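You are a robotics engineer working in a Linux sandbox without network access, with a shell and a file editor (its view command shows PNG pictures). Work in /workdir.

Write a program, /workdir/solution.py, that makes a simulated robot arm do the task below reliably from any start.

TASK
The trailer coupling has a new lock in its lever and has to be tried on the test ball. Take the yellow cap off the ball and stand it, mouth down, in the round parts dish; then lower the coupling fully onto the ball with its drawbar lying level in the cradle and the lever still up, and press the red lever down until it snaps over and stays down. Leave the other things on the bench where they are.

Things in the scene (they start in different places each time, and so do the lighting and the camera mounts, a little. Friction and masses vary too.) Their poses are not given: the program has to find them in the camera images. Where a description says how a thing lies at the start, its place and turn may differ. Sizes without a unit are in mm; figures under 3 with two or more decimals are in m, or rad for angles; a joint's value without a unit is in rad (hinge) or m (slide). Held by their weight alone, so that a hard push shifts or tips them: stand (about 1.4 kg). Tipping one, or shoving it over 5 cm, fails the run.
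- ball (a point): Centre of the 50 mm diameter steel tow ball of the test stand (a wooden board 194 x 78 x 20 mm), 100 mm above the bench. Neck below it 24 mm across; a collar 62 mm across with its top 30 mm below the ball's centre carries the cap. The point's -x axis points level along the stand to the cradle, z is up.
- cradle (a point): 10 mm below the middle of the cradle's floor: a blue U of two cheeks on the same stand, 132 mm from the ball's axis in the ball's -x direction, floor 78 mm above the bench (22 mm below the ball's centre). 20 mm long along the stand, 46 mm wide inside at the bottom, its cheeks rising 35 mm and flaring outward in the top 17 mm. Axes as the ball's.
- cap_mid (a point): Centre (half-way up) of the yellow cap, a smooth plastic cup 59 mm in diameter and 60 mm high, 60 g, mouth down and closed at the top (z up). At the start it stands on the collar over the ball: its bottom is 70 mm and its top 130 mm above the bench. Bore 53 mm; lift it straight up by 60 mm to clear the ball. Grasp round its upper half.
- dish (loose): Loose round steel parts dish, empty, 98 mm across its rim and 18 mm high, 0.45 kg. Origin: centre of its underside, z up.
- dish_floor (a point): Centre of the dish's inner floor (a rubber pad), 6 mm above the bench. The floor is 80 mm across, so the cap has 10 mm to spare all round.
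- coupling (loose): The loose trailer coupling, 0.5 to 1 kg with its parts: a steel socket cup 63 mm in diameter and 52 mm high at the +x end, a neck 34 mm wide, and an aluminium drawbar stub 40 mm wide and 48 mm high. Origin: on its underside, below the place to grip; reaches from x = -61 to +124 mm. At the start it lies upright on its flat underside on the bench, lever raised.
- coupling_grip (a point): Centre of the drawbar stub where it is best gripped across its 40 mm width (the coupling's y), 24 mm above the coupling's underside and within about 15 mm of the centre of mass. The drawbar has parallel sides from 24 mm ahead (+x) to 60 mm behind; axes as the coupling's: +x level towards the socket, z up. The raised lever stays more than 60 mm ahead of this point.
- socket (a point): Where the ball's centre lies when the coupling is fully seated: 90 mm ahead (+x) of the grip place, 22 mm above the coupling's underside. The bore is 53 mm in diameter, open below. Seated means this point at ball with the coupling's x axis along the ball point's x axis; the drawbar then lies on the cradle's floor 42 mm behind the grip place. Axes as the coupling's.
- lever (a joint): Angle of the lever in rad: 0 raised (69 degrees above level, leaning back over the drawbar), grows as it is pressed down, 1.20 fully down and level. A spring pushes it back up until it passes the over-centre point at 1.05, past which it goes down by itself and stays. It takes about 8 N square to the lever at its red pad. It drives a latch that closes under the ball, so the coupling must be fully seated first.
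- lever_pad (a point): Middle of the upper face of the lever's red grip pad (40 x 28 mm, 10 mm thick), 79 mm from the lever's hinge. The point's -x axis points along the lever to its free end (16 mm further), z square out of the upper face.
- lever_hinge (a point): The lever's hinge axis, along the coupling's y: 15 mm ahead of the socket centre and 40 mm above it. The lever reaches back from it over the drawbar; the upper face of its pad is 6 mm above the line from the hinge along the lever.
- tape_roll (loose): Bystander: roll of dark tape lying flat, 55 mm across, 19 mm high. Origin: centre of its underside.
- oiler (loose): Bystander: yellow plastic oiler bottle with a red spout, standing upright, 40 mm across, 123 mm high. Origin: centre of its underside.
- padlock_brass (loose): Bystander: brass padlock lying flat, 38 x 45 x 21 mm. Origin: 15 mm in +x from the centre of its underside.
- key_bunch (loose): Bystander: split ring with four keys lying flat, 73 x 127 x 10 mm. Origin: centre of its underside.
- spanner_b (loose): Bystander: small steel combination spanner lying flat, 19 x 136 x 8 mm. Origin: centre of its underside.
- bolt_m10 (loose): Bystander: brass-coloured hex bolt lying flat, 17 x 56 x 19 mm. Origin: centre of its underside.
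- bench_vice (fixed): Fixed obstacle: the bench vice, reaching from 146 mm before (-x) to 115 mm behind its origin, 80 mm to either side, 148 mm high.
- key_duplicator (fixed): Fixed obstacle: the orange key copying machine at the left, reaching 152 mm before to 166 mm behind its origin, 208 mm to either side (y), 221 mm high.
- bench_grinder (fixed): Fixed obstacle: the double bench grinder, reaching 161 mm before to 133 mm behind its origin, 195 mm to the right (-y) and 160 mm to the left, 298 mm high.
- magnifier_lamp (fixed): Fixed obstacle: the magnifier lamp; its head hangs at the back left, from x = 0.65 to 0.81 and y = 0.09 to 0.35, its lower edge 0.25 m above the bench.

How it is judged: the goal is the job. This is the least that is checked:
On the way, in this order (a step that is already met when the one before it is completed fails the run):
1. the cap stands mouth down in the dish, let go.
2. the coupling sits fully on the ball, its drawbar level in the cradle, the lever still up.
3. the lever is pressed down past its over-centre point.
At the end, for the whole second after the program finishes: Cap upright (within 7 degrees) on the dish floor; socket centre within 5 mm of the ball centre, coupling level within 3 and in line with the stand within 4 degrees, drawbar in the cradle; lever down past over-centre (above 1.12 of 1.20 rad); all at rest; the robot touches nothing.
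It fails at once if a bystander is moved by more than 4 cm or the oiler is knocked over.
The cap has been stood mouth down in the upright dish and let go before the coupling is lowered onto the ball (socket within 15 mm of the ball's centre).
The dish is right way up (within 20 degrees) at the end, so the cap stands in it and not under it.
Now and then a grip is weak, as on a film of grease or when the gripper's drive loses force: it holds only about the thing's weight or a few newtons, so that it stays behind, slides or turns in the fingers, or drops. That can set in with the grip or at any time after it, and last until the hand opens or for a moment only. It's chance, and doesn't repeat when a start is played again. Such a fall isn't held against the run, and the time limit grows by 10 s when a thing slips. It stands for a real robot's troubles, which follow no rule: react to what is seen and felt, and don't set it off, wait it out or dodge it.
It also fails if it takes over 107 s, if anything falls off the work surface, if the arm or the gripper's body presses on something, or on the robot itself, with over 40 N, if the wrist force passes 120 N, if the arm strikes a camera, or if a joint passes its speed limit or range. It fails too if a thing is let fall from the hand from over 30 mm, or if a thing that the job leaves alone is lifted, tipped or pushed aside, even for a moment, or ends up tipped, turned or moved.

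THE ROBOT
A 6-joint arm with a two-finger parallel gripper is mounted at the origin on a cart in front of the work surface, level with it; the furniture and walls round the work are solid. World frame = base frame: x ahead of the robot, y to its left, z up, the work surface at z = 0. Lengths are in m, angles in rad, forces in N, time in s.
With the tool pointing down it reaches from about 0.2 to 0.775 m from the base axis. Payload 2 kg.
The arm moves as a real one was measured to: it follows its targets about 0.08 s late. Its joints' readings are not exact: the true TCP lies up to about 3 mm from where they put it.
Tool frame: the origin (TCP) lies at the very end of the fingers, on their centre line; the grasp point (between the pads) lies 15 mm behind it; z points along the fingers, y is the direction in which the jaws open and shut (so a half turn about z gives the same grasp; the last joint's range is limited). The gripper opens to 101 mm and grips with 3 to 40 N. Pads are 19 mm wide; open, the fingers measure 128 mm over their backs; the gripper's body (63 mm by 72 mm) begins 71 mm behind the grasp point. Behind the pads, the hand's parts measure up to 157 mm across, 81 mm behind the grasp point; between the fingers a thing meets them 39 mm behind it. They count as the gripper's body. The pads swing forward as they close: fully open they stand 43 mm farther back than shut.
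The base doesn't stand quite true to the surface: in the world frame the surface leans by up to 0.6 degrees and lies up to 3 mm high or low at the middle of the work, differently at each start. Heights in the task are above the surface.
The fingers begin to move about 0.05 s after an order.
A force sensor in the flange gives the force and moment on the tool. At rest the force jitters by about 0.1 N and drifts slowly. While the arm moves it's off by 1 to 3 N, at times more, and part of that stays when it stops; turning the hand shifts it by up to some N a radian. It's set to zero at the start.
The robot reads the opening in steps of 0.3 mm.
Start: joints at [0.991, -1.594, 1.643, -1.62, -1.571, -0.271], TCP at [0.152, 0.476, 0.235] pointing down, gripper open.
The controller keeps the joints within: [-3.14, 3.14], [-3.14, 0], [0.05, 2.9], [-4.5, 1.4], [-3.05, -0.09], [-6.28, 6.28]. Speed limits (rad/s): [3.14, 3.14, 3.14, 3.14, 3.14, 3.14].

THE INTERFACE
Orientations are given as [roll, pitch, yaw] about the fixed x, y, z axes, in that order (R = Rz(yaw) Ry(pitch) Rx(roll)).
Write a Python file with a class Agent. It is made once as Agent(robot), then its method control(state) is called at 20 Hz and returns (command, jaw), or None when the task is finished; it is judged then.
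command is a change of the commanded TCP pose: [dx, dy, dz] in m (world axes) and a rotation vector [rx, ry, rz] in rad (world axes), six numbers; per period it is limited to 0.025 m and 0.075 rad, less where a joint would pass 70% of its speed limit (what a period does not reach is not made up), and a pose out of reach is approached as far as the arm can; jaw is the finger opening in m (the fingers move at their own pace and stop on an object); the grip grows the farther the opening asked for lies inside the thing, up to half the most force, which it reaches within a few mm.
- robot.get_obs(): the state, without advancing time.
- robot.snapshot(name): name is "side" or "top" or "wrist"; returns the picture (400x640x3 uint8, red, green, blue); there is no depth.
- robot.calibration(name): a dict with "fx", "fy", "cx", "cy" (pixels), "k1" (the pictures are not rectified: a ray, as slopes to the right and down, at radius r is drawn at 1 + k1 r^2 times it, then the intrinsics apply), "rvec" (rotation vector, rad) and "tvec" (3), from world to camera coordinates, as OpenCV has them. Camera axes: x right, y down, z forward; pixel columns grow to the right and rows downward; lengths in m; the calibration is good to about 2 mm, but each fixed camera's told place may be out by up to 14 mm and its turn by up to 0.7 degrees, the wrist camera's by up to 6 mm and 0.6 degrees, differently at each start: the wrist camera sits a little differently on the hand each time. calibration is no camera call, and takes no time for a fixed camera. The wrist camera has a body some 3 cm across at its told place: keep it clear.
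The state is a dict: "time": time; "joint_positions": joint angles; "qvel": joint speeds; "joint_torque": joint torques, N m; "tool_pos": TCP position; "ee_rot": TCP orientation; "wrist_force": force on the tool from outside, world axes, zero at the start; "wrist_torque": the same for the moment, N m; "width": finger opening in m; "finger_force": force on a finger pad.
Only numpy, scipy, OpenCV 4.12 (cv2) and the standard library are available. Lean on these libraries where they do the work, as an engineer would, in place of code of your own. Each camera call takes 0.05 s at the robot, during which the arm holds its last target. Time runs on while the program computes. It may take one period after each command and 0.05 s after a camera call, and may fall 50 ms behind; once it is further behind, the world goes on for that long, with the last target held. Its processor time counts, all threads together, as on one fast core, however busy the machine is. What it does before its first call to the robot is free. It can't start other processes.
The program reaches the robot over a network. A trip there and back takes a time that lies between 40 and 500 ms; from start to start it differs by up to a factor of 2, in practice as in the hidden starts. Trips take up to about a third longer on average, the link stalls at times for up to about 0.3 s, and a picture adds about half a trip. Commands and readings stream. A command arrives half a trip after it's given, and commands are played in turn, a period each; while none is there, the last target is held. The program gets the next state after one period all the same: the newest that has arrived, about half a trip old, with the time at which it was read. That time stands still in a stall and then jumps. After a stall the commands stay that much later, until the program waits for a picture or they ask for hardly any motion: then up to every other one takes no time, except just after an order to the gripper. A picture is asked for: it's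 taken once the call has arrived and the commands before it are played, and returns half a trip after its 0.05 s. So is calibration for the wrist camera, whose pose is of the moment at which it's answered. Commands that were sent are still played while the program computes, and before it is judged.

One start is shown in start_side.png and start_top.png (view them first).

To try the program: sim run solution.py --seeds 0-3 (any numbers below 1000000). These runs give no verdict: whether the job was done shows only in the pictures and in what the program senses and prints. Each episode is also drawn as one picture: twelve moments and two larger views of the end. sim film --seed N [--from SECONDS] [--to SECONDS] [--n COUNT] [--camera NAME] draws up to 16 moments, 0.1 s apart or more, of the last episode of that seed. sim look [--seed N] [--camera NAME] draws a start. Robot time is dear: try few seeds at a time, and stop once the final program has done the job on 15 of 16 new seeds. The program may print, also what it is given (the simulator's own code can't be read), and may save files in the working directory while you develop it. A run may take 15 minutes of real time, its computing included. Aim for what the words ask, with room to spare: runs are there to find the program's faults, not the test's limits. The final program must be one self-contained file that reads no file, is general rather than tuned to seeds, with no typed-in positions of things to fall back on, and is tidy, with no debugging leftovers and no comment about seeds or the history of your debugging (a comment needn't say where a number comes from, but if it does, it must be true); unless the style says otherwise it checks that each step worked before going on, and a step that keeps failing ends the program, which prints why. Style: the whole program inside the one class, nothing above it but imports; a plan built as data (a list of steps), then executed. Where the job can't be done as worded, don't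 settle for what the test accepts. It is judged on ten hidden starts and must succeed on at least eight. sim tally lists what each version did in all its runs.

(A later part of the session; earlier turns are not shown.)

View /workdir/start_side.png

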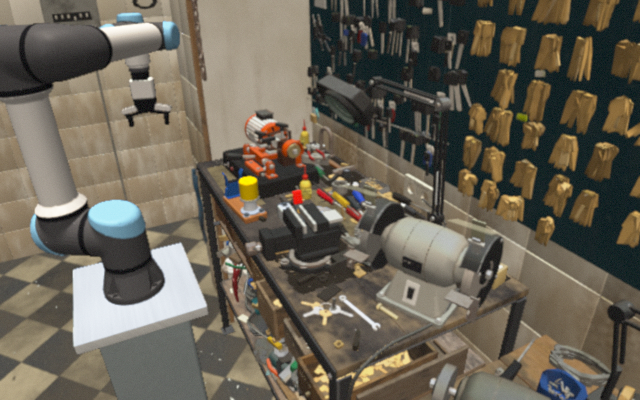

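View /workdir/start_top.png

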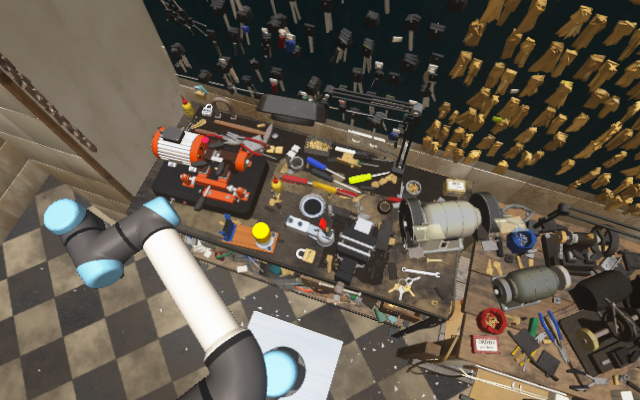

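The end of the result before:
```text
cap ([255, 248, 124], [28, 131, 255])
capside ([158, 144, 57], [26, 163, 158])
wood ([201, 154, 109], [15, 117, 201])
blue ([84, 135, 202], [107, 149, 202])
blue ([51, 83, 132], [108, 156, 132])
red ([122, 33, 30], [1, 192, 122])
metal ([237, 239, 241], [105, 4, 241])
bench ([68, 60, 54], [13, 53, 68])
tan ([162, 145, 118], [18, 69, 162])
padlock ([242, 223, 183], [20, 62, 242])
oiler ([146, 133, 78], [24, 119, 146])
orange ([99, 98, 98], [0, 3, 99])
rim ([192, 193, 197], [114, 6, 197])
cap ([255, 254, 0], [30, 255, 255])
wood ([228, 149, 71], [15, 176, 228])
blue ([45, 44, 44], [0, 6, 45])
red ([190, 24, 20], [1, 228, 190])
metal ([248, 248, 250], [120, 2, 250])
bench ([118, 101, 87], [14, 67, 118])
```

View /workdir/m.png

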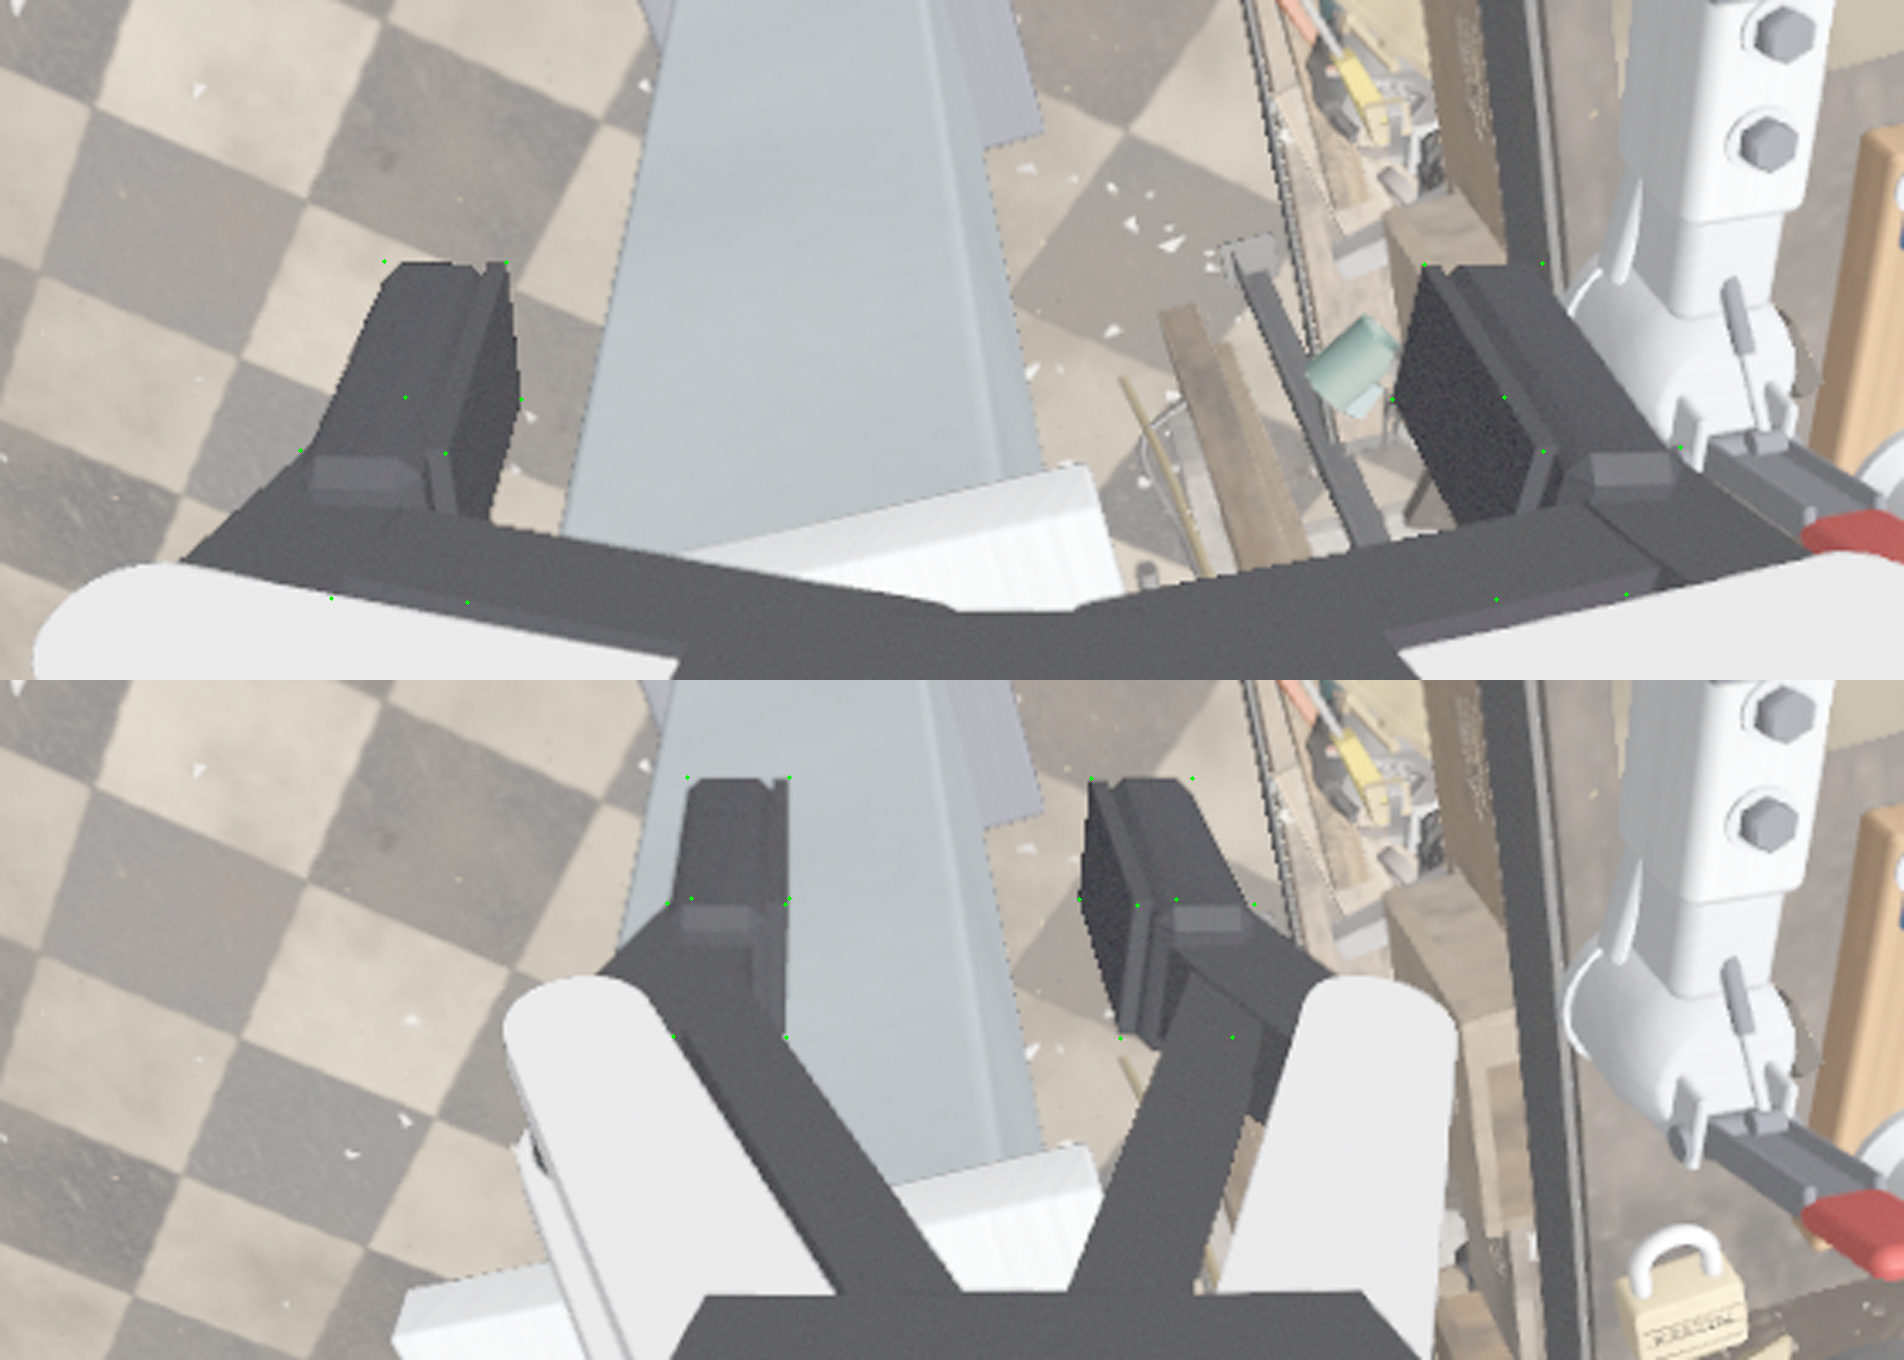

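```bash
cd /workdir; cat > solution.py <<'E'
import itertools
from types import SimpleNamespace

import cv2
import numpy as np
from scipy.optimize import least_squares
from scipy.spatial.transform import Rotation


class Agent:
    """Uncaps the test ball, seats the trailer coupling on it and presses the lever down.

    Things are found by matching colour templates and then fitting their outlines in wrist
    pictures; the same fit calibrates the wrist camera against the fingers. Poses are 4x4
    matrices in m. Shapes and templates are written in mm. Every action is a generator that
    yields one command per period.
    """

    class StepFailed(Exception):
        """A step's check did not hold."""

    # Sizes and heights, m and rad.
    CAP_WIDTH, BAR_WIDTH, FULL_OPEN = 0.059, 0.040, 0.101
    COLLAR_TOP, BALL_TOP, CRADLE_FLOOR, DISH_FLOOR = 0.070, 0.125, 0.078, 0.006
    SOCKET_AHEAD, HINGE, LEVER_UP, LEVER_DOWN = 0.090, (0.105, 0.0, 0.062), 0.0, 1.20
    PAD_HALF_WIDTH, PAD_HALF_LENGTH = 0.0095, 0.015
    LAMP = np.array([[0.65, 0.09], [0.81, 0.35]])
    SEARCH_AREA = np.array([[0.30, -0.25], [0.76, 0.48]])
    TRAVEL_HEIGHT = 0.215

    PERIOD = 0.05
    MAX_FAILURES = 4

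    # Colour mixes (red, green, blue) in which a part is brighter than what is round it.
    CONTRAST = {
        "metal": (0, 0, 1), "dark": (-0.34, -0.33, -0.33), "wood": (1, 0, -1),
        "yellow": (0, 1, -1), "blue": (-1, 0, 1), "red": (1, -1, 0),
    }

    # How far a fit may move a thing: standard deviations along and about its own axes.
    ON_BENCH = (0.02, 0.02, 0.004, 0.002, 0.002, 0.2)
    AT_KNOWN_HEIGHT = (0.02, 0.02, 0.0005, 0.002, 0.002, 0.2)
    IN_HAND = (0.01, 0.001, 0.01, 0.004, 0.1, 0.01)
    MOUNT_SPREAD = (0.004, 0.004, 0.004, 0.005, 0.005, 0.005)

    def __init__(self, robot):
        self.shapes = self.make_shapes()
        self.templates = self.make_templates()
        self.robot = robot
        self.state = robot.get_obs()
        self.target = self.tool_pose()
        self.jaw = self.FULL_OPEN
        self.lenses = {name: robot.calibration(name) for name in ("top", "wrist")}
        self.mount = np.linalg.inv(self.target) @ self.told_pose("wrist")
        self.poses = {}
        self.held = None
        self.lever = self.LEVER_UP
        self.actions = self.execute(self.make_plan())

    def control(self, state):
        self.state = state
        command = next(self.actions, None)
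        return None if command is None else (command, self.jaw)

    # ------------------------------------------------------------------ the plan

    def make_plan(self):
        """The steps: name, action, and the step to go back to if its check fails."""
        return [
            ("survey", self.survey, "survey"),
            ("find cap", self.find_cap, "find cap"),
            ("pick cap", self.pick_cap, "find cap"),
            ("place cap", self.place_cap, "find cap"),
            ("check cap", self.check_cap, "find cap"),
            ("find stand", self.find_stand, "find stand"),
            ("find coupling", self.find_coupling, "find coupling"),
            ("pick coupling", self.pick_coupling, "find coupling"),
            ("seat coupling", self.seat_coupling, "find coupling"),
            ("check seat", self.check_seat, "find coupling"),
            ("press lever", self.press_lever, "press lever"),
            ("check lever", self.check_lever, "press lever"),
        ]

    def execute(self, plan):
        names = [name for name, _, _ in plan]
        failures = dict.fromkeys(names, 0)
        index = 0
        while index < len(plan):
            name, action, fallback = plan[index]
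            try:
                yield from action()
                index += 1
            except self.StepFailed as reason:
                print(f"{self.state['time']:.1f} s: '{name}' failed: {reason}")
                failures[name] += 1
                yield from self.back_off()
                if failures[name] >= self.MAX_FAILURES:
                    print(f"Giving up: '{name}' failed {failures[name]} times.")
                    return
                index = names.index(fallback)
        print(f"Done after {self.state['time']:.1f} s.")

    def require(self, condition, reason):
        if not condition:
            raise self.StepFailed(reason)

    # ------------------------------------------------------------------ the steps

    def survey(self):
        """Find everything roughly from above, then measure it and the wrist camera's mount."""
        overview = [self.snapshot("top")]
        for name in ("stand", "coupling", "dish"):
            self.locate(name, overview)
        self.poses["cap"] = self.poses["stand"] @ self.pose((0, 0, self.COLLAR_TOP))
        coupling = self.point("coupling", (0.03, 0, 0))
        stand = self.point("stand", (-0.05, 0, 0))
        first, second = sorted((coupling, stand), key=lambda point: -point[1])
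        views = []
        for point, yaw in ((first, 90), (second, 90), (self.point("dish"), 180), ((coupling + stand) / 2, 180)):
            views.append((yield from self.look_at(point, np.radians(yaw))))
        for name in ("stand", "coupling", "dish"):
            self.locate(name, views, reach=0.045, turn=0.2)
        self.poses["cap"] = self.poses["stand"] @ self.pose((0, 0, self.COLLAR_TOP))
        self.fit(views, dict.fromkeys(self.poses, self.ON_BENCH), calibrate=True)

    def find_cap(self):
        yield from self.wait(0)

    def pick_cap(self):
        cap = self.point("cap")
        yaw = self.yaw_clear_of_lamp(cap)
        grasp = self.tool_down(cap + (0, 0, 0.038 - self.pad_depth(self.CAP_WIDTH)), yaw)
        yield from self.grasp("cap", grasp, self.CAP_WIDTH)
        yield from self.move(self.raised(self.target, 0.075), speed=0.12)
        yield from self.check_hold("cap")

    def place_cap(self):
        floor = self.point("dish", (0, 0, self.DISH_FLOOR))
        start = self.target[:3, 3]
        above = self.tool_down((floor[0], floor[1], start[2] + 0.02), self.yaw_clear_of_lamp(floor))
        yield from self.move(self.raised(self.target, 0.02))
        yield from self.move(above)
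        yield from self.move(self.tool_for(self.pose(floor + (0, 0, 0.025), self.heading(self.target @ self.held))))
        yield from self.check_hold("cap")
        goal = self.pose(floor, self.heading(self.target @ self.held))
        yield from self.move(self.raised(self.tool_for(goal), 0.004), speed=0.06)
        yield from self.touch_down(0.010, 3.0)
        self.poses["cap"] = goal
        yield from self.release()

    def check_cap(self):
        view = yield from self.look_at(self.point("dish"), np.pi)
        self.fit([view], {"cap": self.AT_KNOWN_HEIGHT, "dish": self.AT_KNOWN_HEIGHT})
        offset = np.linalg.norm((self.point("cap") - self.point("dish"))[:2])
        self.require(offset < 0.010, "the cap is not on the dish floor")

    def find_stand(self):
        view = yield from self.look_at(self.point("stand", (-0.05, 0, 0.05)), self.grip_yaw("stand"))
        self.fit([view], {"stand": self.AT_KNOWN_HEIGHT})

    def find_coupling(self):
        view = yield from self.look_at(self.point("coupling", (0.03, 0, 0.04)), self.grip_yaw("coupling"))
        self.fit([view], {"coupling": self.AT_KNOWN_HEIGHT})

    def pick_coupling(self):
        grip = self.point("coupling", (0, 0, 0.026 - self.pad_depth(self.BAR_WIDTH)))
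        yield from self.grasp("coupling", self.tool_down(grip, self.grip_yaw("coupling")), self.BAR_WIDTH)
        yield from self.move(self.raised(self.target, 0.015), speed=0.06)
        yield from self.check_hold("coupling")

    def seat_coupling(self):
        seat = self.seat_pose()
        hover = self.raised(self.tool_for(seat), self.BALL_TOP - self.CRADLE_FLOOR + 0.012)
        yield from self.move(self.raised(self.target, hover[2, 3] - self.target[2, 3]), speed=0.15)
        yield from self.move(hover, speed=0.18)
        yield from self.check_hold("coupling")
        yield from self.move(self.raised(self.tool_for(seat), 0.050), speed=0.05)
        yield from self.touch_down(0.045, 15.0, speed=0.025)
        yield from self.touch_down(0.010, 4.0)
        self.poses["coupling"] = seat
        yield from self.release()

    def check_seat(self):
        view = yield from self.look_at(self.point("coupling", (0.03, 0, 0.04)), self.grip_yaw("stand"))
        self.fit([view], {"coupling": self.ON_BENCH, "stand": self.AT_KNOWN_HEIGHT})

    def press_lever(self):
        self.jaw = 0.0
        start = self.press_pose(0.0, 0.086, gap=0.008)
        yield from self.travel(start)
        for angle, radius in zip(np.linspace(0, 1.13, 70), np.linspace(0.086, 0.080, 70)):
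            yield self.step_to(self.press_pose(angle, radius, gap=0.008 * max(0, 1 - angle / 0.15)))
        yield from self.settle()
        self.lever = self.LEVER_DOWN
        yield from self.move(self.raised(self.target, 0.05))

    def check_lever(self):
        self.jaw = self.FULL_OPEN
        view = yield from self.look_at(self.point("coupling", (0.03, 0, 0.04)), self.grip_yaw("stand"))
        self.fit([view], {"coupling": self.ON_BENCH, "stand": self.AT_KNOWN_HEIGHT})

    # ------------------------------------------------------------------ handling

    def grasp(self, name, pose, width):
        self.jaw = width + 0.016
        yield from self.travel(pose)
        yield from self.settle()
        self.jaw = width - 0.012
        yield from self.wait(0.7)
        self.held = np.linalg.inv(self.tool_pose()) @ self.poses[name]
        self.require(abs(self.state["width"] - width) < 0.004, f"the fingers missed the {name}")

    def check_hold(self, name):
        yield from self.settle()
        view = self.snapshot("wrist")
        self.poses[name] = view.base @ self.held
        self.fit([view], {name: self.IN_HAND})
        self.held = np.linalg.inv(view.base) @ self.poses[name]

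    def release(self):
        self.jaw = min(self.state["width"] + 0.016, self.FULL_OPEN)
        self.held = None
        yield from self.wait(0.5)
        yield from self.rise()

    def back_off(self):
        yield from self.release()

    def touch_down(self, depth, force, speed=0.008):
        yield from self.settle()
        rest = self.state["wrist_force"]
        for _ in range(round(depth / speed / self.PERIOD)):
            if (self.state["wrist_force"] - rest)[2] > force:
                break
            yield self.step_to(self.raised(self.target, -speed * self.PERIOD))
        yield from self.settle()

    def seat_pose(self):
        return self.poses["stand"] @ self.pose((-self.SOCKET_AHEAD, 0, self.CRADLE_FLOOR))

    def press_pose(self, angle, radius, gap):
        """Tool pose that puts the shut fingers' rear edge on the lever's pad."""
        edge = self.poses["coupling"] @ self.lever_pose(angle) @ (-radius, 0, 0.006 + gap, 1)
        ahead = self.poses["coupling"][:3, 0]
        return self.tool_down(edge[:3] + self.PAD_HALF_WIDTH * ahead, self.grip_yaw("coupling"))

    def tool_for(self, goal):
        """Tool pose that brings the held thing to the goal."""
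        return goal @ np.linalg.inv(self.held)

    def grip_yaw(self, name):
        """Hand yaw that puts the camera behind the thing, away from the ball and the lever."""
        return self.heading(self.poses[name]) + np.pi

    def yaw_clear_of_lamp(self, point):
        """A hand yaw for a round thing: jaws along x unless the lamp is then in the way."""
        outline = self.box((-20, 20), (-70, 70), (0, 0)), self.box((80, 120), (-35, 5), (0, 0))
        for yaw in np.radians((90, 120, 150, 180)):
            corners = self.apply(self.tool_down(point, yaw), np.vstack(outline) / 1000)[:, :2]
            if np.linalg.norm(corners - np.clip(corners, *self.LAMP), axis=1).min() > 0.02:
                break
        return yaw

    @staticmethod
    def finger_setback(width):
        """How far behind the TCP the finger tips stand: they swing on 55 mm links."""
        return 0.055 * (0.998 - np.sqrt(1 - (0.058 + width / 0.110) ** 2))

    def pad_depth(self, width):
        return self.PAD_HALF_LENGTH + self.finger_setback(width)

    # ------------------------------------------------------------------ motion

    def step_to(self, pose):
        turn = Rotation.from_matrix(pose[:3, :3] @ self.target[:3, :3].T).as_rotvec()
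        command = np.r_[pose[:3, 3] - self.target[:3, 3], turn]
        self.target = pose
        return command

    def move(self, goal, speed=0.25):
        """A straight move with a smooth start and stop, at the given mean speed."""
        start = self.target
        shift = goal[:3, 3] - start[:3, 3]
        turn = Rotation.from_matrix(goal[:3, :3] @ start[:3, :3].T).as_rotvec()
        distance, angle = np.linalg.norm(shift), np.linalg.norm(turn)
        duration = max(distance / speed, angle / 0.9, np.sqrt(distance / 0.4), np.sqrt(angle / 2.0))
        steps = int(duration / self.PERIOD) + 1
        for share in (1 - np.cos(np.pi * np.arange(1, steps + 1) / steps)) / 2:
            pose = np.eye(4)
            pose[:3, :3] = Rotation.from_rotvec(share * turn).as_matrix() @ start[:3, :3]
            pose[:3, 3] = start[:3, 3] + share * shift
            yield self.step_to(pose)

    def rise(self):
        yield from self.move(self.raised(self.target, max(0.0, self.TRAVEL_HEIGHT - self.target[2, 3])))

    def travel(self, goal):
        """Up, across and straight down."""
        yield from self.rise()
        yield from self.move(self.raised(goal, max(0.02, self.TRAVEL_HEIGHT - goal[2, 3])))
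        yield from self.move(goal, speed=0.18)

    def wait(self, seconds):
        for _ in range(round(seconds / self.PERIOD)):
            yield np.zeros(6)

    def settle(self):
        """Wait until the readings show the arm at rest on its target."""
        for _ in range(30):
            yield np.zeros(6)
            error = np.linalg.inv(self.target) @ self.tool_pose()
            near = np.linalg.norm(error[:3, 3]) < 0.0004 and self.tilt(error) < 0.002
            if near and np.abs(self.state["qvel"]).max() < 0.006:
                return

    def look_at(self, point, yaw):
        """Take a wrist picture with the point in the clear part of the frame."""
        self.jaw = self.FULL_OPEN
        height = max(self.TRAVEL_HEIGHT, point[2] + 0.12)
        camera_height = height - self.mount[2, 3] - point[2]
        lead = self.mount[0, 3] - 0.33 * camera_height
        position = np.r_[point[:2] - lead * np.array([np.cos(yaw), np.sin(yaw)]), height]
        position[0] = min(position[0], self.LAMP[0, 0] - 0.10)
        yield from self.move(self.tool_down(position, yaw))
        yield from self.settle()
        return self.snapshot("wrist")

    # ------------------------------------------------------------------ geometry

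    @staticmethod
    def pose(position, yaw=0.0, pitch=0.0, roll=0.0):
        matrix = np.eye(4)
        matrix[:3, :3] = Rotation.from_euler("xyz", (roll, pitch, yaw)).as_matrix()
        matrix[:3, 3] = position
        return matrix

    @staticmethod
    def nudge(vector):
        """Pose from a shift and a rotation vector."""
        matrix = np.eye(4)
        matrix[:3, :3] = cv2.Rodrigues(np.array(vector[3:], float))[0]
        matrix[:3, 3] = vector[:3]
        return matrix

    @staticmethod
    def apply(pose, points):
        return points @ pose[:3, :3].T + pose[:3, 3]

    @staticmethod
    def heading(pose):
        return np.arctan2(pose[1, 0], pose[0, 0])

    @staticmethod
    def tilt(pose):
        return np.arccos(np.clip(pose[2, 2], -1, 1))

    def raised(self, pose, height):
        return self.pose((0, 0, height)) @ pose

    def tool_down(self, position, yaw):
        return self.pose(position, yaw, roll=np.pi)

    def tool_pose(self):
        return self.pose(self.state["tool_pos"], *self.state["ee_rot"][::-1])

    def told_pose(self, camera):
        lens = self.lenses[camera]
        return np.linalg.inv(self.nudge(np.r_[lens["tvec"], lens["rvec"]]))

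    def point(self, name, local=(0, 0, 0)):
        return self.apply(self.poses[name], np.array(local, float))

    def lever_pose(self, angle):
        """The lever's frame in the coupling's: origin on the hinge, -x to the free end."""
        return self.pose(self.HINGE, pitch=self.LEVER_DOWN - angle)

    # ------------------------------------------------------------------ what things look like

    @staticmethod
    def box(xs, ys, zs, radius=0.0):
        """Points whose convex hull is a box, its edges rounded by the radius."""
        cores = [(low + radius, high - radius) for low, high in (xs, ys, zs)]
        corners = np.array(list(itertools.product(*cores)), float)
        if not radius:
            return corners
        ways = np.array([way for way in itertools.product((-1, 0, 1), repeat=3) if any(way)])
        ways = ways / np.linalg.norm(ways, axis=1, keepdims=True)
        return (corners[:, None] + radius * ways).reshape(-1, 3)

    @staticmethod
    def turned(profile, x=0.0, sides=36):
        """Points of a body of revolution about a vertical axis, from (radius, height) pairs."""
        angles = np.linspace(0, 2 * np.pi, sides, endpoint=False)
        return np.array([(x + r * np.cos(a), r * np.sin(a), z) for r, z in profile for a in angles])

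    def make_shapes(self):
        """Convex parts of each thing, nearest first: (points, colour), no colour if it only hides."""
        box, turned = self.box, self.turned
        ball = [(25 * np.cos(a), 100 + 25 * np.sin(a)) for a in np.linspace(-1, 1.5, 9)]
        return {
            "cap": [(turned([(29.3, 0), (29.3, 57), (26.5, 60)]), "yellow")],
            "lever": [
                (box((-95, -55), (-14, 14), (-4, 6), 3), "red"),
                (box((-60, 6), (-16, 16), (-8, 8)), None),
            ],
            "coupling": [
                (turned([(8.7, 49.5), (8.7, 55)], -46, 6), "dark"),
                (turned([(8.7, 49.5), (8.7, 55)], -8, 6), "dark"),
                (box((-62, -57), (-21, 21), (0, 49)), None),
                (box((20, 62), (-22, 22), (0, 46)), None),
                (box((-60, 24), (-20, 20), (0, 48), 3), "metal"),
                (turned([(33.5, 0), (33.5, 2), (31.5, 3), (31.5, 28), (28, 40), (20, 50)], 90), "metal"),
            ],
            "stand": [
                (turned(ball, sides=24), None),
                (turned([(31, 66), (31, 70)]), "metal"),
                (box((-142, -122), (24, 39), (70, 113)), None),
                (box((-142, -122), (-39, -24), (70, 113)), None),
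                (box((-142, -122), (-23, 23), (77, 78)), "dark"),
                (box((-142, -122), (-33, 33), (24, 78)), None),
                (box((-148, -116), (-33, 33), (20, 24)), "blue"),
                (box((15, 38), (-37, 37), (20, 28)), None),
                (turned([(33, 20), (33, 24)]), "metal"),
                (box((-152, 42), (-39, 39), (0, 20), 2), "wood"),
            ],
            "dish": [
                (turned([(33, 6)]), "dark"),
                (turned([(42, 0), (49, 17), (49, 18)]), "metal"),
            ],
        }

    def hand_shape(self, width):
        """The fingers, and the links that only hide things, in the tool frame."""
        gap, tip = 500 * width, -1000 * self.finger_setback(width)
        knuckle = self.box((-16, 16), (gap + 2, gap + 31), (tip - 55, tip - 33))
        links = np.vstack((knuckle, self.box((-16, 16), (0, 35), (-100, -85))))
        finger = self.box((-9.5, 9.5), (gap, gap + 12.8), (tip - 30, tip))
        parts = [(points * (1, side, 1), colour) for points, colour in ((links, None), (finger, "dark")) for side in (1, -1)]
        return parts + [(self.box((-30, 30), (-36, 36), (-120, -86)), None)]

    def make_templates(self):
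        """Per thing, groups of (points, colour, weight); a negative weight marks its surroundings."""
        def grid(xs, ys, z):
            return np.array(list(itertools.product(xs, ys, [z])), float)

        def ring(radius, z, x=0.0, count=16):
            return self.turned([(radius, z)], x, count)

        return {
            "cap": [(np.vstack((ring(24, 60), ring(10, 60, count=4))), "yellow", 0.6), (ring(22, 5, count=8), "yellow", 0.4)],
            "stand": [
                (grid(range(-105, -35, 15), (-33, 0, 33), 20), "wood", 0.5),
                (grid(range(-105, -35, 15), (-50, 50), 10), "wood", -0.3),
                (grid((-138, -126), (-30, 30), 100), "blue", 0.3),
                (grid((-120,), (-25, 0, 25), 24), "blue", 0.2),
            ],
            "coupling": [
                (grid(range(-52, 50, 10), (-13, 13), 48), "metal", 0.5),
                (ring(24, 30, 90, 8), "metal", 0.2),
                (grid((-46, -8), (0,), 55), "metal", -0.15),
                (grid(range(-52, 40, 15), (-33, 33), 24), "metal", -0.4),
                (grid((76, 80), (-7, 7), 138), "red", 0.3),
            ],
            "dish": [
                (ring(47, 18, count=24), "metal", 0.5), (ring(37, 6, count=24), "metal", 0.5),
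                (ring(26, 6), "metal", -0.5), (ring(57, 18), "metal", -0.5),
            ],
        }

    # ------------------------------------------------------------------ vision

    def snapshot(self, camera):
        image = self.robot.snapshot(camera)
        self.state = self.robot.get_obs()
        on_hand = camera == "wrist"
        base = self.tool_pose() if on_hand else self.told_pose(camera)
        return SimpleNamespace(image=image, lens=self.lenses[camera], base=base, on_hand=on_hand, width=self.state["width"])

    def project(self, view, pose, points, mount=None):
        """Pixels of points given in the frame of a pose."""
        camera = view.base @ (self.mount if mount is None else mount) if view.on_hand else view.base
        local = self.apply(np.linalg.inv(camera) @ pose, points)
        slopes = np.clip(local[:, :2] / np.maximum(local[:, 2:], 0.01), -1.3, 1.3)
        lens = view.lens
        slopes *= 1 + lens["k1"] * np.sum(slopes ** 2, axis=1, keepdims=True)
        return (slopes * (lens["fx"], lens["fy"]) + (lens["cx"], lens["cy"])).astype(float)

    def colour_masks(self, view):
        """Per colour, which pixels have it; "seen" marks those that the hand does not hide."""
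        hsv = cv2.cvtColor(view.image, cv2.COLOR_RGB2HSV)
        masks = {
            "metal": cv2.inRange(hsv, (0, 0, 150), (180, 40, 255)),
            "yellow": cv2.inRange(hsv, (23, 90, 120), (34, 255, 255)),
            "wood": cv2.inRange(hsv, (10, 95, 120), (18, 215, 255)),
            "blue": cv2.inRange(hsv, (98, 100, 50), (118, 255, 255)),
            "red": cv2.inRange(hsv, (0, 150, 80), (4, 255, 255)) | cv2.inRange(hsv, (175, 150, 80), (180, 255, 255)),
        }
        seen = np.full(hsv.shape[:2], 255, np.uint8)
        if view.on_hand:
            for points, _ in self.hand_shape(view.width):
                cv2.fillConvexPoly(seen, cv2.convexHull(self.project(view, view.base, points / 1000).astype(np.int32)), 0)
        masks["seen"] = seen
        return {colour: cv2.blur((mask & seen) / np.float32(255), (2, 2)) for colour, mask in masks.items()}

    def match(self, name, views, area, height, yaws):
        """Best (score, pose) of a thing's template, standing at the height within the area."""
        cell, margin = 0.003, 50
        xs, ys = (np.arange(low - margin * cell, high + (margin + 1) * cell, cell) for low, high in area.T)
        rows, columns = len(xs) - 2 * margin, len(ys) - 2 * margin
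        plane = np.stack(np.meshgrid(xs, ys, [height], indexing="ij"), -1).reshape(-1, 3)
        masks = [self.colour_masks(view) for view in views]
        scores = np.zeros((len(yaws), rows, columns), np.float32)
        for points, colour, weight in self.templates[name]:
            found = seen = 0
            for view, mask in zip(views, masks):
                pixels = self.project(view, self.pose((0, 0, points[0, 2] / 1000)), plane)
                pixels = pixels.astype(np.float32).reshape(len(xs), len(ys), 2)
                found += cv2.remap(mask[colour], pixels, None, cv2.INTER_LINEAR)
                seen += cv2.remap(mask["seen"], pixels, None, cv2.INTER_LINEAR)
            evidence = weight / len(points) * found / np.maximum(seen, 1)
            for score, yaw in zip(scores, yaws):
                cells = np.rint(self.apply(self.pose((0, 0, 0), yaw), points)[:, :2] / 1000 / cell).astype(int)
                for i, j in cells + margin:
                    score += evidence[i:i + rows, j:j + columns]
        turn, i, j = np.unravel_index(scores.argmax(), scores.shape)
        return scores.max(), self.pose((xs[i + margin], ys[j + margin], height), yaws[turn])

    def locate(self, name, views, reach=None, turn=np.pi):
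        """Find a thing standing on the bench: anywhere, or within reach of its last place."""
        area, yaw = self.SEARCH_AREA, 0.0
        if reach:
            area = self.point(name)[:2] + np.array([[-reach], [reach]])
            yaw = self.heading(self.poses[name])
        yaws = [0.0] if name in ("cap", "dish") else yaw + np.arange(-turn, turn, turn / 40 if turn > 1 else 0.03)
        score, self.poses[name] = self.match(name, views, area, 0.0, yaws)
        self.require(score > 0.25, f"the {name} is not to be seen")

    def scene_parts(self, view):
        """All parts as (owner, pose, points in m, colour), those that hide others first."""
        parts = [("hand", view.base, points / 1000, colour) for points, colour in self.hand_shape(view.width)]
        for name in ("cap", "coupling", "stand", "dish"):
            shape = [(points / 1000, colour) for points, colour in self.shapes[name]]
            if name == "coupling":
                lever = self.lever_pose(self.lever)
                shape = [(self.apply(lever, points / 1000), colour) for points, colour in self.shapes["lever"]] + shape
            parts += [(name, self.poses[name], points, colour) for points, colour in shape]
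        return parts

    def find_edges(self, view, names, reach):
        """Walk round each part's expected outline and look across it for the true edge.

        Returns per thing an array of rows: model point (3), outline normal (2), edge pixel (2),
        and 1 if an edge was found there.
        """
        height, width = view.image.shape[:2]
        hidden = np.zeros((height, width), np.uint8)
        image = view.image.astype(np.float32)
        offsets = np.arange(-reach - 1, reach + 1.01, 0.5)
        edges = {}
        for owner, pose, points, colour in self.scene_parts(view):
            pixels = self.project(view, pose, points)
            hull = cv2.convexHull(pixels.astype(np.float32), returnPoints=False)[:, 0]
            if colour and owner in names:
                loop = np.r_[hull, hull[0]]
                sides = np.diff(pixels[loop], axis=0)
                lengths = np.linalg.norm(sides, axis=1)
                ends = np.r_[0, np.cumsum(lengths)]
                stops = np.arange(1, ends[-1], 3.0)
                side = np.searchsorted(ends, stops) - 1
                model = np.column_stack([np.interp(stops, ends, axis) for axis in points[loop].T])
                normals = sides[side, ::-1] * (1, -1) / lengths[side, None]
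                at = self.project(view, pose, model)
                keep = np.all((at > reach + 2) & (at < (width - reach - 3, height - reach - 3)), axis=1)
                keep[keep] = hidden[at[keep, 1].astype(int), at[keep, 0].astype(int)] == 0
                if keep.any():
                    model, normals, at = model[keep], normals[keep], at[keep]
                    across = (at[:, None] + offsets[:, None] * normals[:, None]).astype(np.float32)
                    profile = cv2.remap(image, across, None, cv2.INTER_LINEAR) @ self.CONTRAST[colour]
                    drop = profile[:, :-2] - profile[:, 2:]
                    peak = np.argmax(drop[:, 1:-1] * np.exp(-0.5 * (offsets[2:-2] / reach) ** 2), axis=1) + 1
                    before, top, after = (drop[np.arange(len(peak)), peak + k] for k in (-1, 0, 1))
                    found = (top > 9) & (top >= before) & (top >= after)
                    shift = offsets[peak + 1] + found * 0.25 * (after - before) / np.maximum(2 * top - before - after, 1e-3)
                    edges.setdefault(owner, []).append(np.column_stack((model, normals, at + shift[:, None] * normals, found)))
            outline = np.rint(pixels[hull]).astype(np.int32)
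            cv2.fillConvexPoly(hidden, outline, 1)
            cv2.polylines(hidden, [outline], True, 1, 3)
        return {owner: np.vstack(rows) for owner, rows in edges.items()}

    def fit(self, views, spreads, calibrate=False):
        """Refine the poses of the named things; return the share of each outline that fits."""
        names = list(spreads)
        starts, start_mount = dict(self.poses), self.mount
        spread = np.array([spreads[name] for name in names] + [self.MOUNT_SPREAD] * calibrate)

        def unpack(vector):
            nudges = [self.nudge(row) for row in vector.reshape(-1, 6) * spread]
            poses = {name: starts[name] @ nudge for name, nudge in zip(names, nudges)}
            return poses, start_mount @ nudges[-1] if calibrate else start_mount

        def misses(vector, sightings):
            poses, mount = unpack(vector)
            return [np.sum((self.project(view, poses.get(owner, view.base), rows[:, :3], mount) - rows[:, 5:7]) * rows[:, 3:5], axis=1)
                    for view, owner, rows in sightings]

        vector = np.zeros(spread.size)
        for reach in (10, 6, 4, 2.5):
            sightings = [(view, owner, rows) for view in views
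                         for owner, rows in self.find_edges(view, names + ["hand"] * calibrate, reach).items()]
            self.require(sightings, f"the {names[0]} is out of sight")
            found = np.concatenate([rows[:, 7] for _, _, rows in sightings])
            vector = least_squares(
                lambda v: np.r_[0.4 * found * np.arcsinh(np.concatenate(misses(v, sightings)) * 6 / reach), v],
                vector, max_nfev=4, diff_step=None).x
            poses, self.mount = unpack(vector)
            self.poses.update(poses)
        good = {name: [] for name in names + ["hand"]}
        for (_, owner, rows), miss in zip(sightings, misses(vector, sightings)):
            good[owner].extend(rows[:, 7] * (np.abs(miss) < 1.5))
        return {name: np.sum(good[name]) / max(len(good[name]), 20) for name in names}
E
cat > dev/off.py <<'E'
import sys,pickle,time;sys.path.insert(0,'.')
from solution import *
np.set_printoptions(precision=4,suppress=True,linewidth=160)
def mk(d):
    class Rb:
        def get_obs(s): return d['st0']
        def calibration(s,n): return d['cal'][n]
    return Agent(Rb())
def wv(a,im,o): return SimpleNamespace(image=im,lens=a.lenses['wrist'],base=a.pose(o['tool_pos'],*o['ee_rot'][::-1]),on_hand=True,width=o['width'])
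def tv(a,im): return SimpleNamespace(image=im,lens=a.lenses['top'],base=a.told_pose('top'),on_hand=False,width=0)
def show(P): return np.r_[P[:3,3]*1e3,Rotation.from_matrix(P[:3,:3]).as_euler('xyz',degrees=True)].round(1)
def draw(a,v,s=1.5):
    im=cv2.resize(v.image[...,::-1],None,fx=s,fy=s,interpolation=cv2.INTER_CUBIC)
    for o,r in a.find_edges(v,list(a.poses)+['hand'],2.5).items():
        p=a.project(v,a.poses.get(o,v.base),r[:,:3]);m=((p-r[:,5:7])*r[:,3:5]).sum(1)
        for q,f,e in zip(p,r[:,7],m): cv2.circle(im,tuple(((q+.5)*s).astype(int).tolist()),1,(255,0,255) if not f else (0,200,0) if abs(e)<.8 else (0,0,255),-1)
    return im
def parts(a,vs):
    "per part: best shift (mm) and inflation"
    allp=a.scene_parts;out={}
    for v in vs:
        P=allp(v)
        for k,(o,pose,pts,c) in enumerate(P):
            if not c: continue
            a.scene_parts=lambda v:[(x[0],x[1],x[2],x[3] if i==k else None) for i,x in enumerate(P[:k+1])]
            r=a.find_edges(v,[o],3).get(o)
            if r is None: continue
            r=r[r[:,7]>0];p=a.project(v,pose,r[:,:3])
            J=np.stack([((a.project(v,pose,r[:,:3]+e*1e-3)-p)*r[:,3:5]).sum(1) for e in np.eye(3)],1)
            out.setdefault((o,k,c),[]).append(np.c_[J,np.linalg.norm(J,axis=1),((r[:,5:7]-p)*r[:,3:5]).sum(1)])
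    del a.scene_parts
    for k,A in out.items():
        A=np.vstack(A);o=least_squares(lambda x:np.r_[np.arcsinh(2*(A[:,:4]@x-A[:,4])),x],np.zeros(4));print(k,len(A),o.x.round(2),np.median(abs(A[:,:4]@o.x-A[:,4])).round(2))
if __name__=='__main__':
    d=pickle.load(open('data/a11.pk','rb'));a=mk(d);V=[wv(a,v[0],v[2]) for v in d['v']];m0=a.mount
    for n in('stand','coupling','dish'):
        t=time.time();a.locate(n,[tv(a,d['top'])]);print(n,show(a.poses[n]),time.time()-t)
    for sel in([6,11,9,8],range(6,17)):
        vs=[V[i] for i in sel];a.mount=m0
        for n in('stand','coupling','dish'):
            t=time.time();a.locate(n,vs,.045,.2);print(n,show(a.poses[n]),time.time()-t)
        a.poses['cap']=a.poses['stand']@a.pose((0,0,.07));t=time.time()
        print(a.fit(vs,dict.fromkeys(a.poses,a.ON_BENCH),True),time.time()-t)
        for n in a.poses: print(n,show(a.poses[n]))
        print(show(a.mount)-show(m0))
    parts(a,vs)
    ims=[draw(a,V[i]) for i in(6,8,9,12)];cv2.imwrite('m.png',np.vstack([np.hstack(ims[:2]),np.hstack(ims[2:])]))
E
OMP_NUM_THREADS=1 python3 dev/off.py
```

View /workdir/m.png

```text
stand [435.  86.   0.   0.   0. -99.] 0.13051462173461914
coupling [354. 275.   0.   0.   0. -99.] 0.11133265495300293
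dish [567.  -1.   0.   0.   0.   0.] 0.03776121139526367
stand [462.   89.    0.    0.    0.  -96.7] 0.05096077919006348
coupling [375.  281.    0.    0.    0.  -98.4] 0.05736851692199707
dish [594.  -1.   0.   0.   0.   0.] 0.04894590377807617
{'stand': np.float64(0.8673218673218673), 'coupling': np.float64(0.734860883797054), 'dish': np.float64(0.6318840579710145), 'cap': np.float64(0.8595317725752508)} 0.7261877059936523
stand [456.4  88.1  -3.7  -0.1  -0.2 -97.1]
coupling [372.7 281.6  -4.8  -0.1  -0.  -98.5]
dish [588.8   1.8  -3.1  -0.    0.   -0.4]
cap [ 455.8   88.8   65.7    0.    -0.  -126.3]
[ 4.1 -1.2  0.1  0.1 -0.4 -0.1]
stand [456.4  88.1   0.    0.    0.  -98.2] 0.19246268272399902
coupling [375.7 278.6   0.    0.    0.  -96.2] 0.20529842376708984
dish [591.8  -1.2   0.    0.    0.    0. ] 0.19012117385864258
{'stand': np.float64(0.8537666174298375), 'coupling': np.float64(0.7275471698113207), 'dish': np.float64(0.6215970961887477), 'cap': np.float64(0.8682284040995608)} 1.9566268920898438
stand [456.3  88.   -3.8  -0.1  -0.3 -97.2]
coupling [372.7 281.6  -4.8  -0.2  -0.1 -98.6]
dish [588.5   1.9  -2.8   0.    0.   -0.9]
cap [ 455.9   88.6   65.2    0.2   -0.1 -113.4]
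[ 4.  -1.1  0.1  0.1 -0.4  0. ]
('hand', 2, 'dark') 497 [ 0.01  0.08  0.36 -0.15] 0.15
('hand', 3, 'dark') 461 [-0.49 -0.17  0.56  0.07] 0.17
('cap', 5, 'yellow') 642 [-0.2  -0.08  0.59 -0.43] 0.3
('coupling', 6, 'red') 350 [-0.41  0.34  0.35 -0.52] 0.51
('coupling', 8, 'dark') 125 [ 0.92  0.21  0.1  -0.22] 0.15
('coupling', 9, 'dark') 128 [-0.06  0.13  0.27 -0.23] 0.12
('coupling', 12, 'metal') 235 [-0.17  0.16 -0.86 -0.41] 0.2
('coupling', 13, 'metal') 295 [-0.57 -0.02  3.49  0.  ] 0.45
('stand', 15, 'metal') 184 [-0.12 -0.65  3.7  -0.  ] 0.15
('stand', 18, 'dark') 202 [-0.13 -0.1  -0.75  0.08] 0.32
('stand', 20, 'blue') 260 [-0.16  0.26  0.94  0.23] 0.21
('stand', 22, 'metal') 272 [-0.62 -0.07  1.63 -0.21] 0.25
('stand', 23, 'wood') 967 [-0.13 -0.07  0.14 -0.25] 0.19
('dish', 24, 'dark') 271 [-0.22  0.22 -0.56  0.84] 0.22
('dish', 25, 'metal') 511 [-0.21  0.35  0.77 -0.34] 0.26
```

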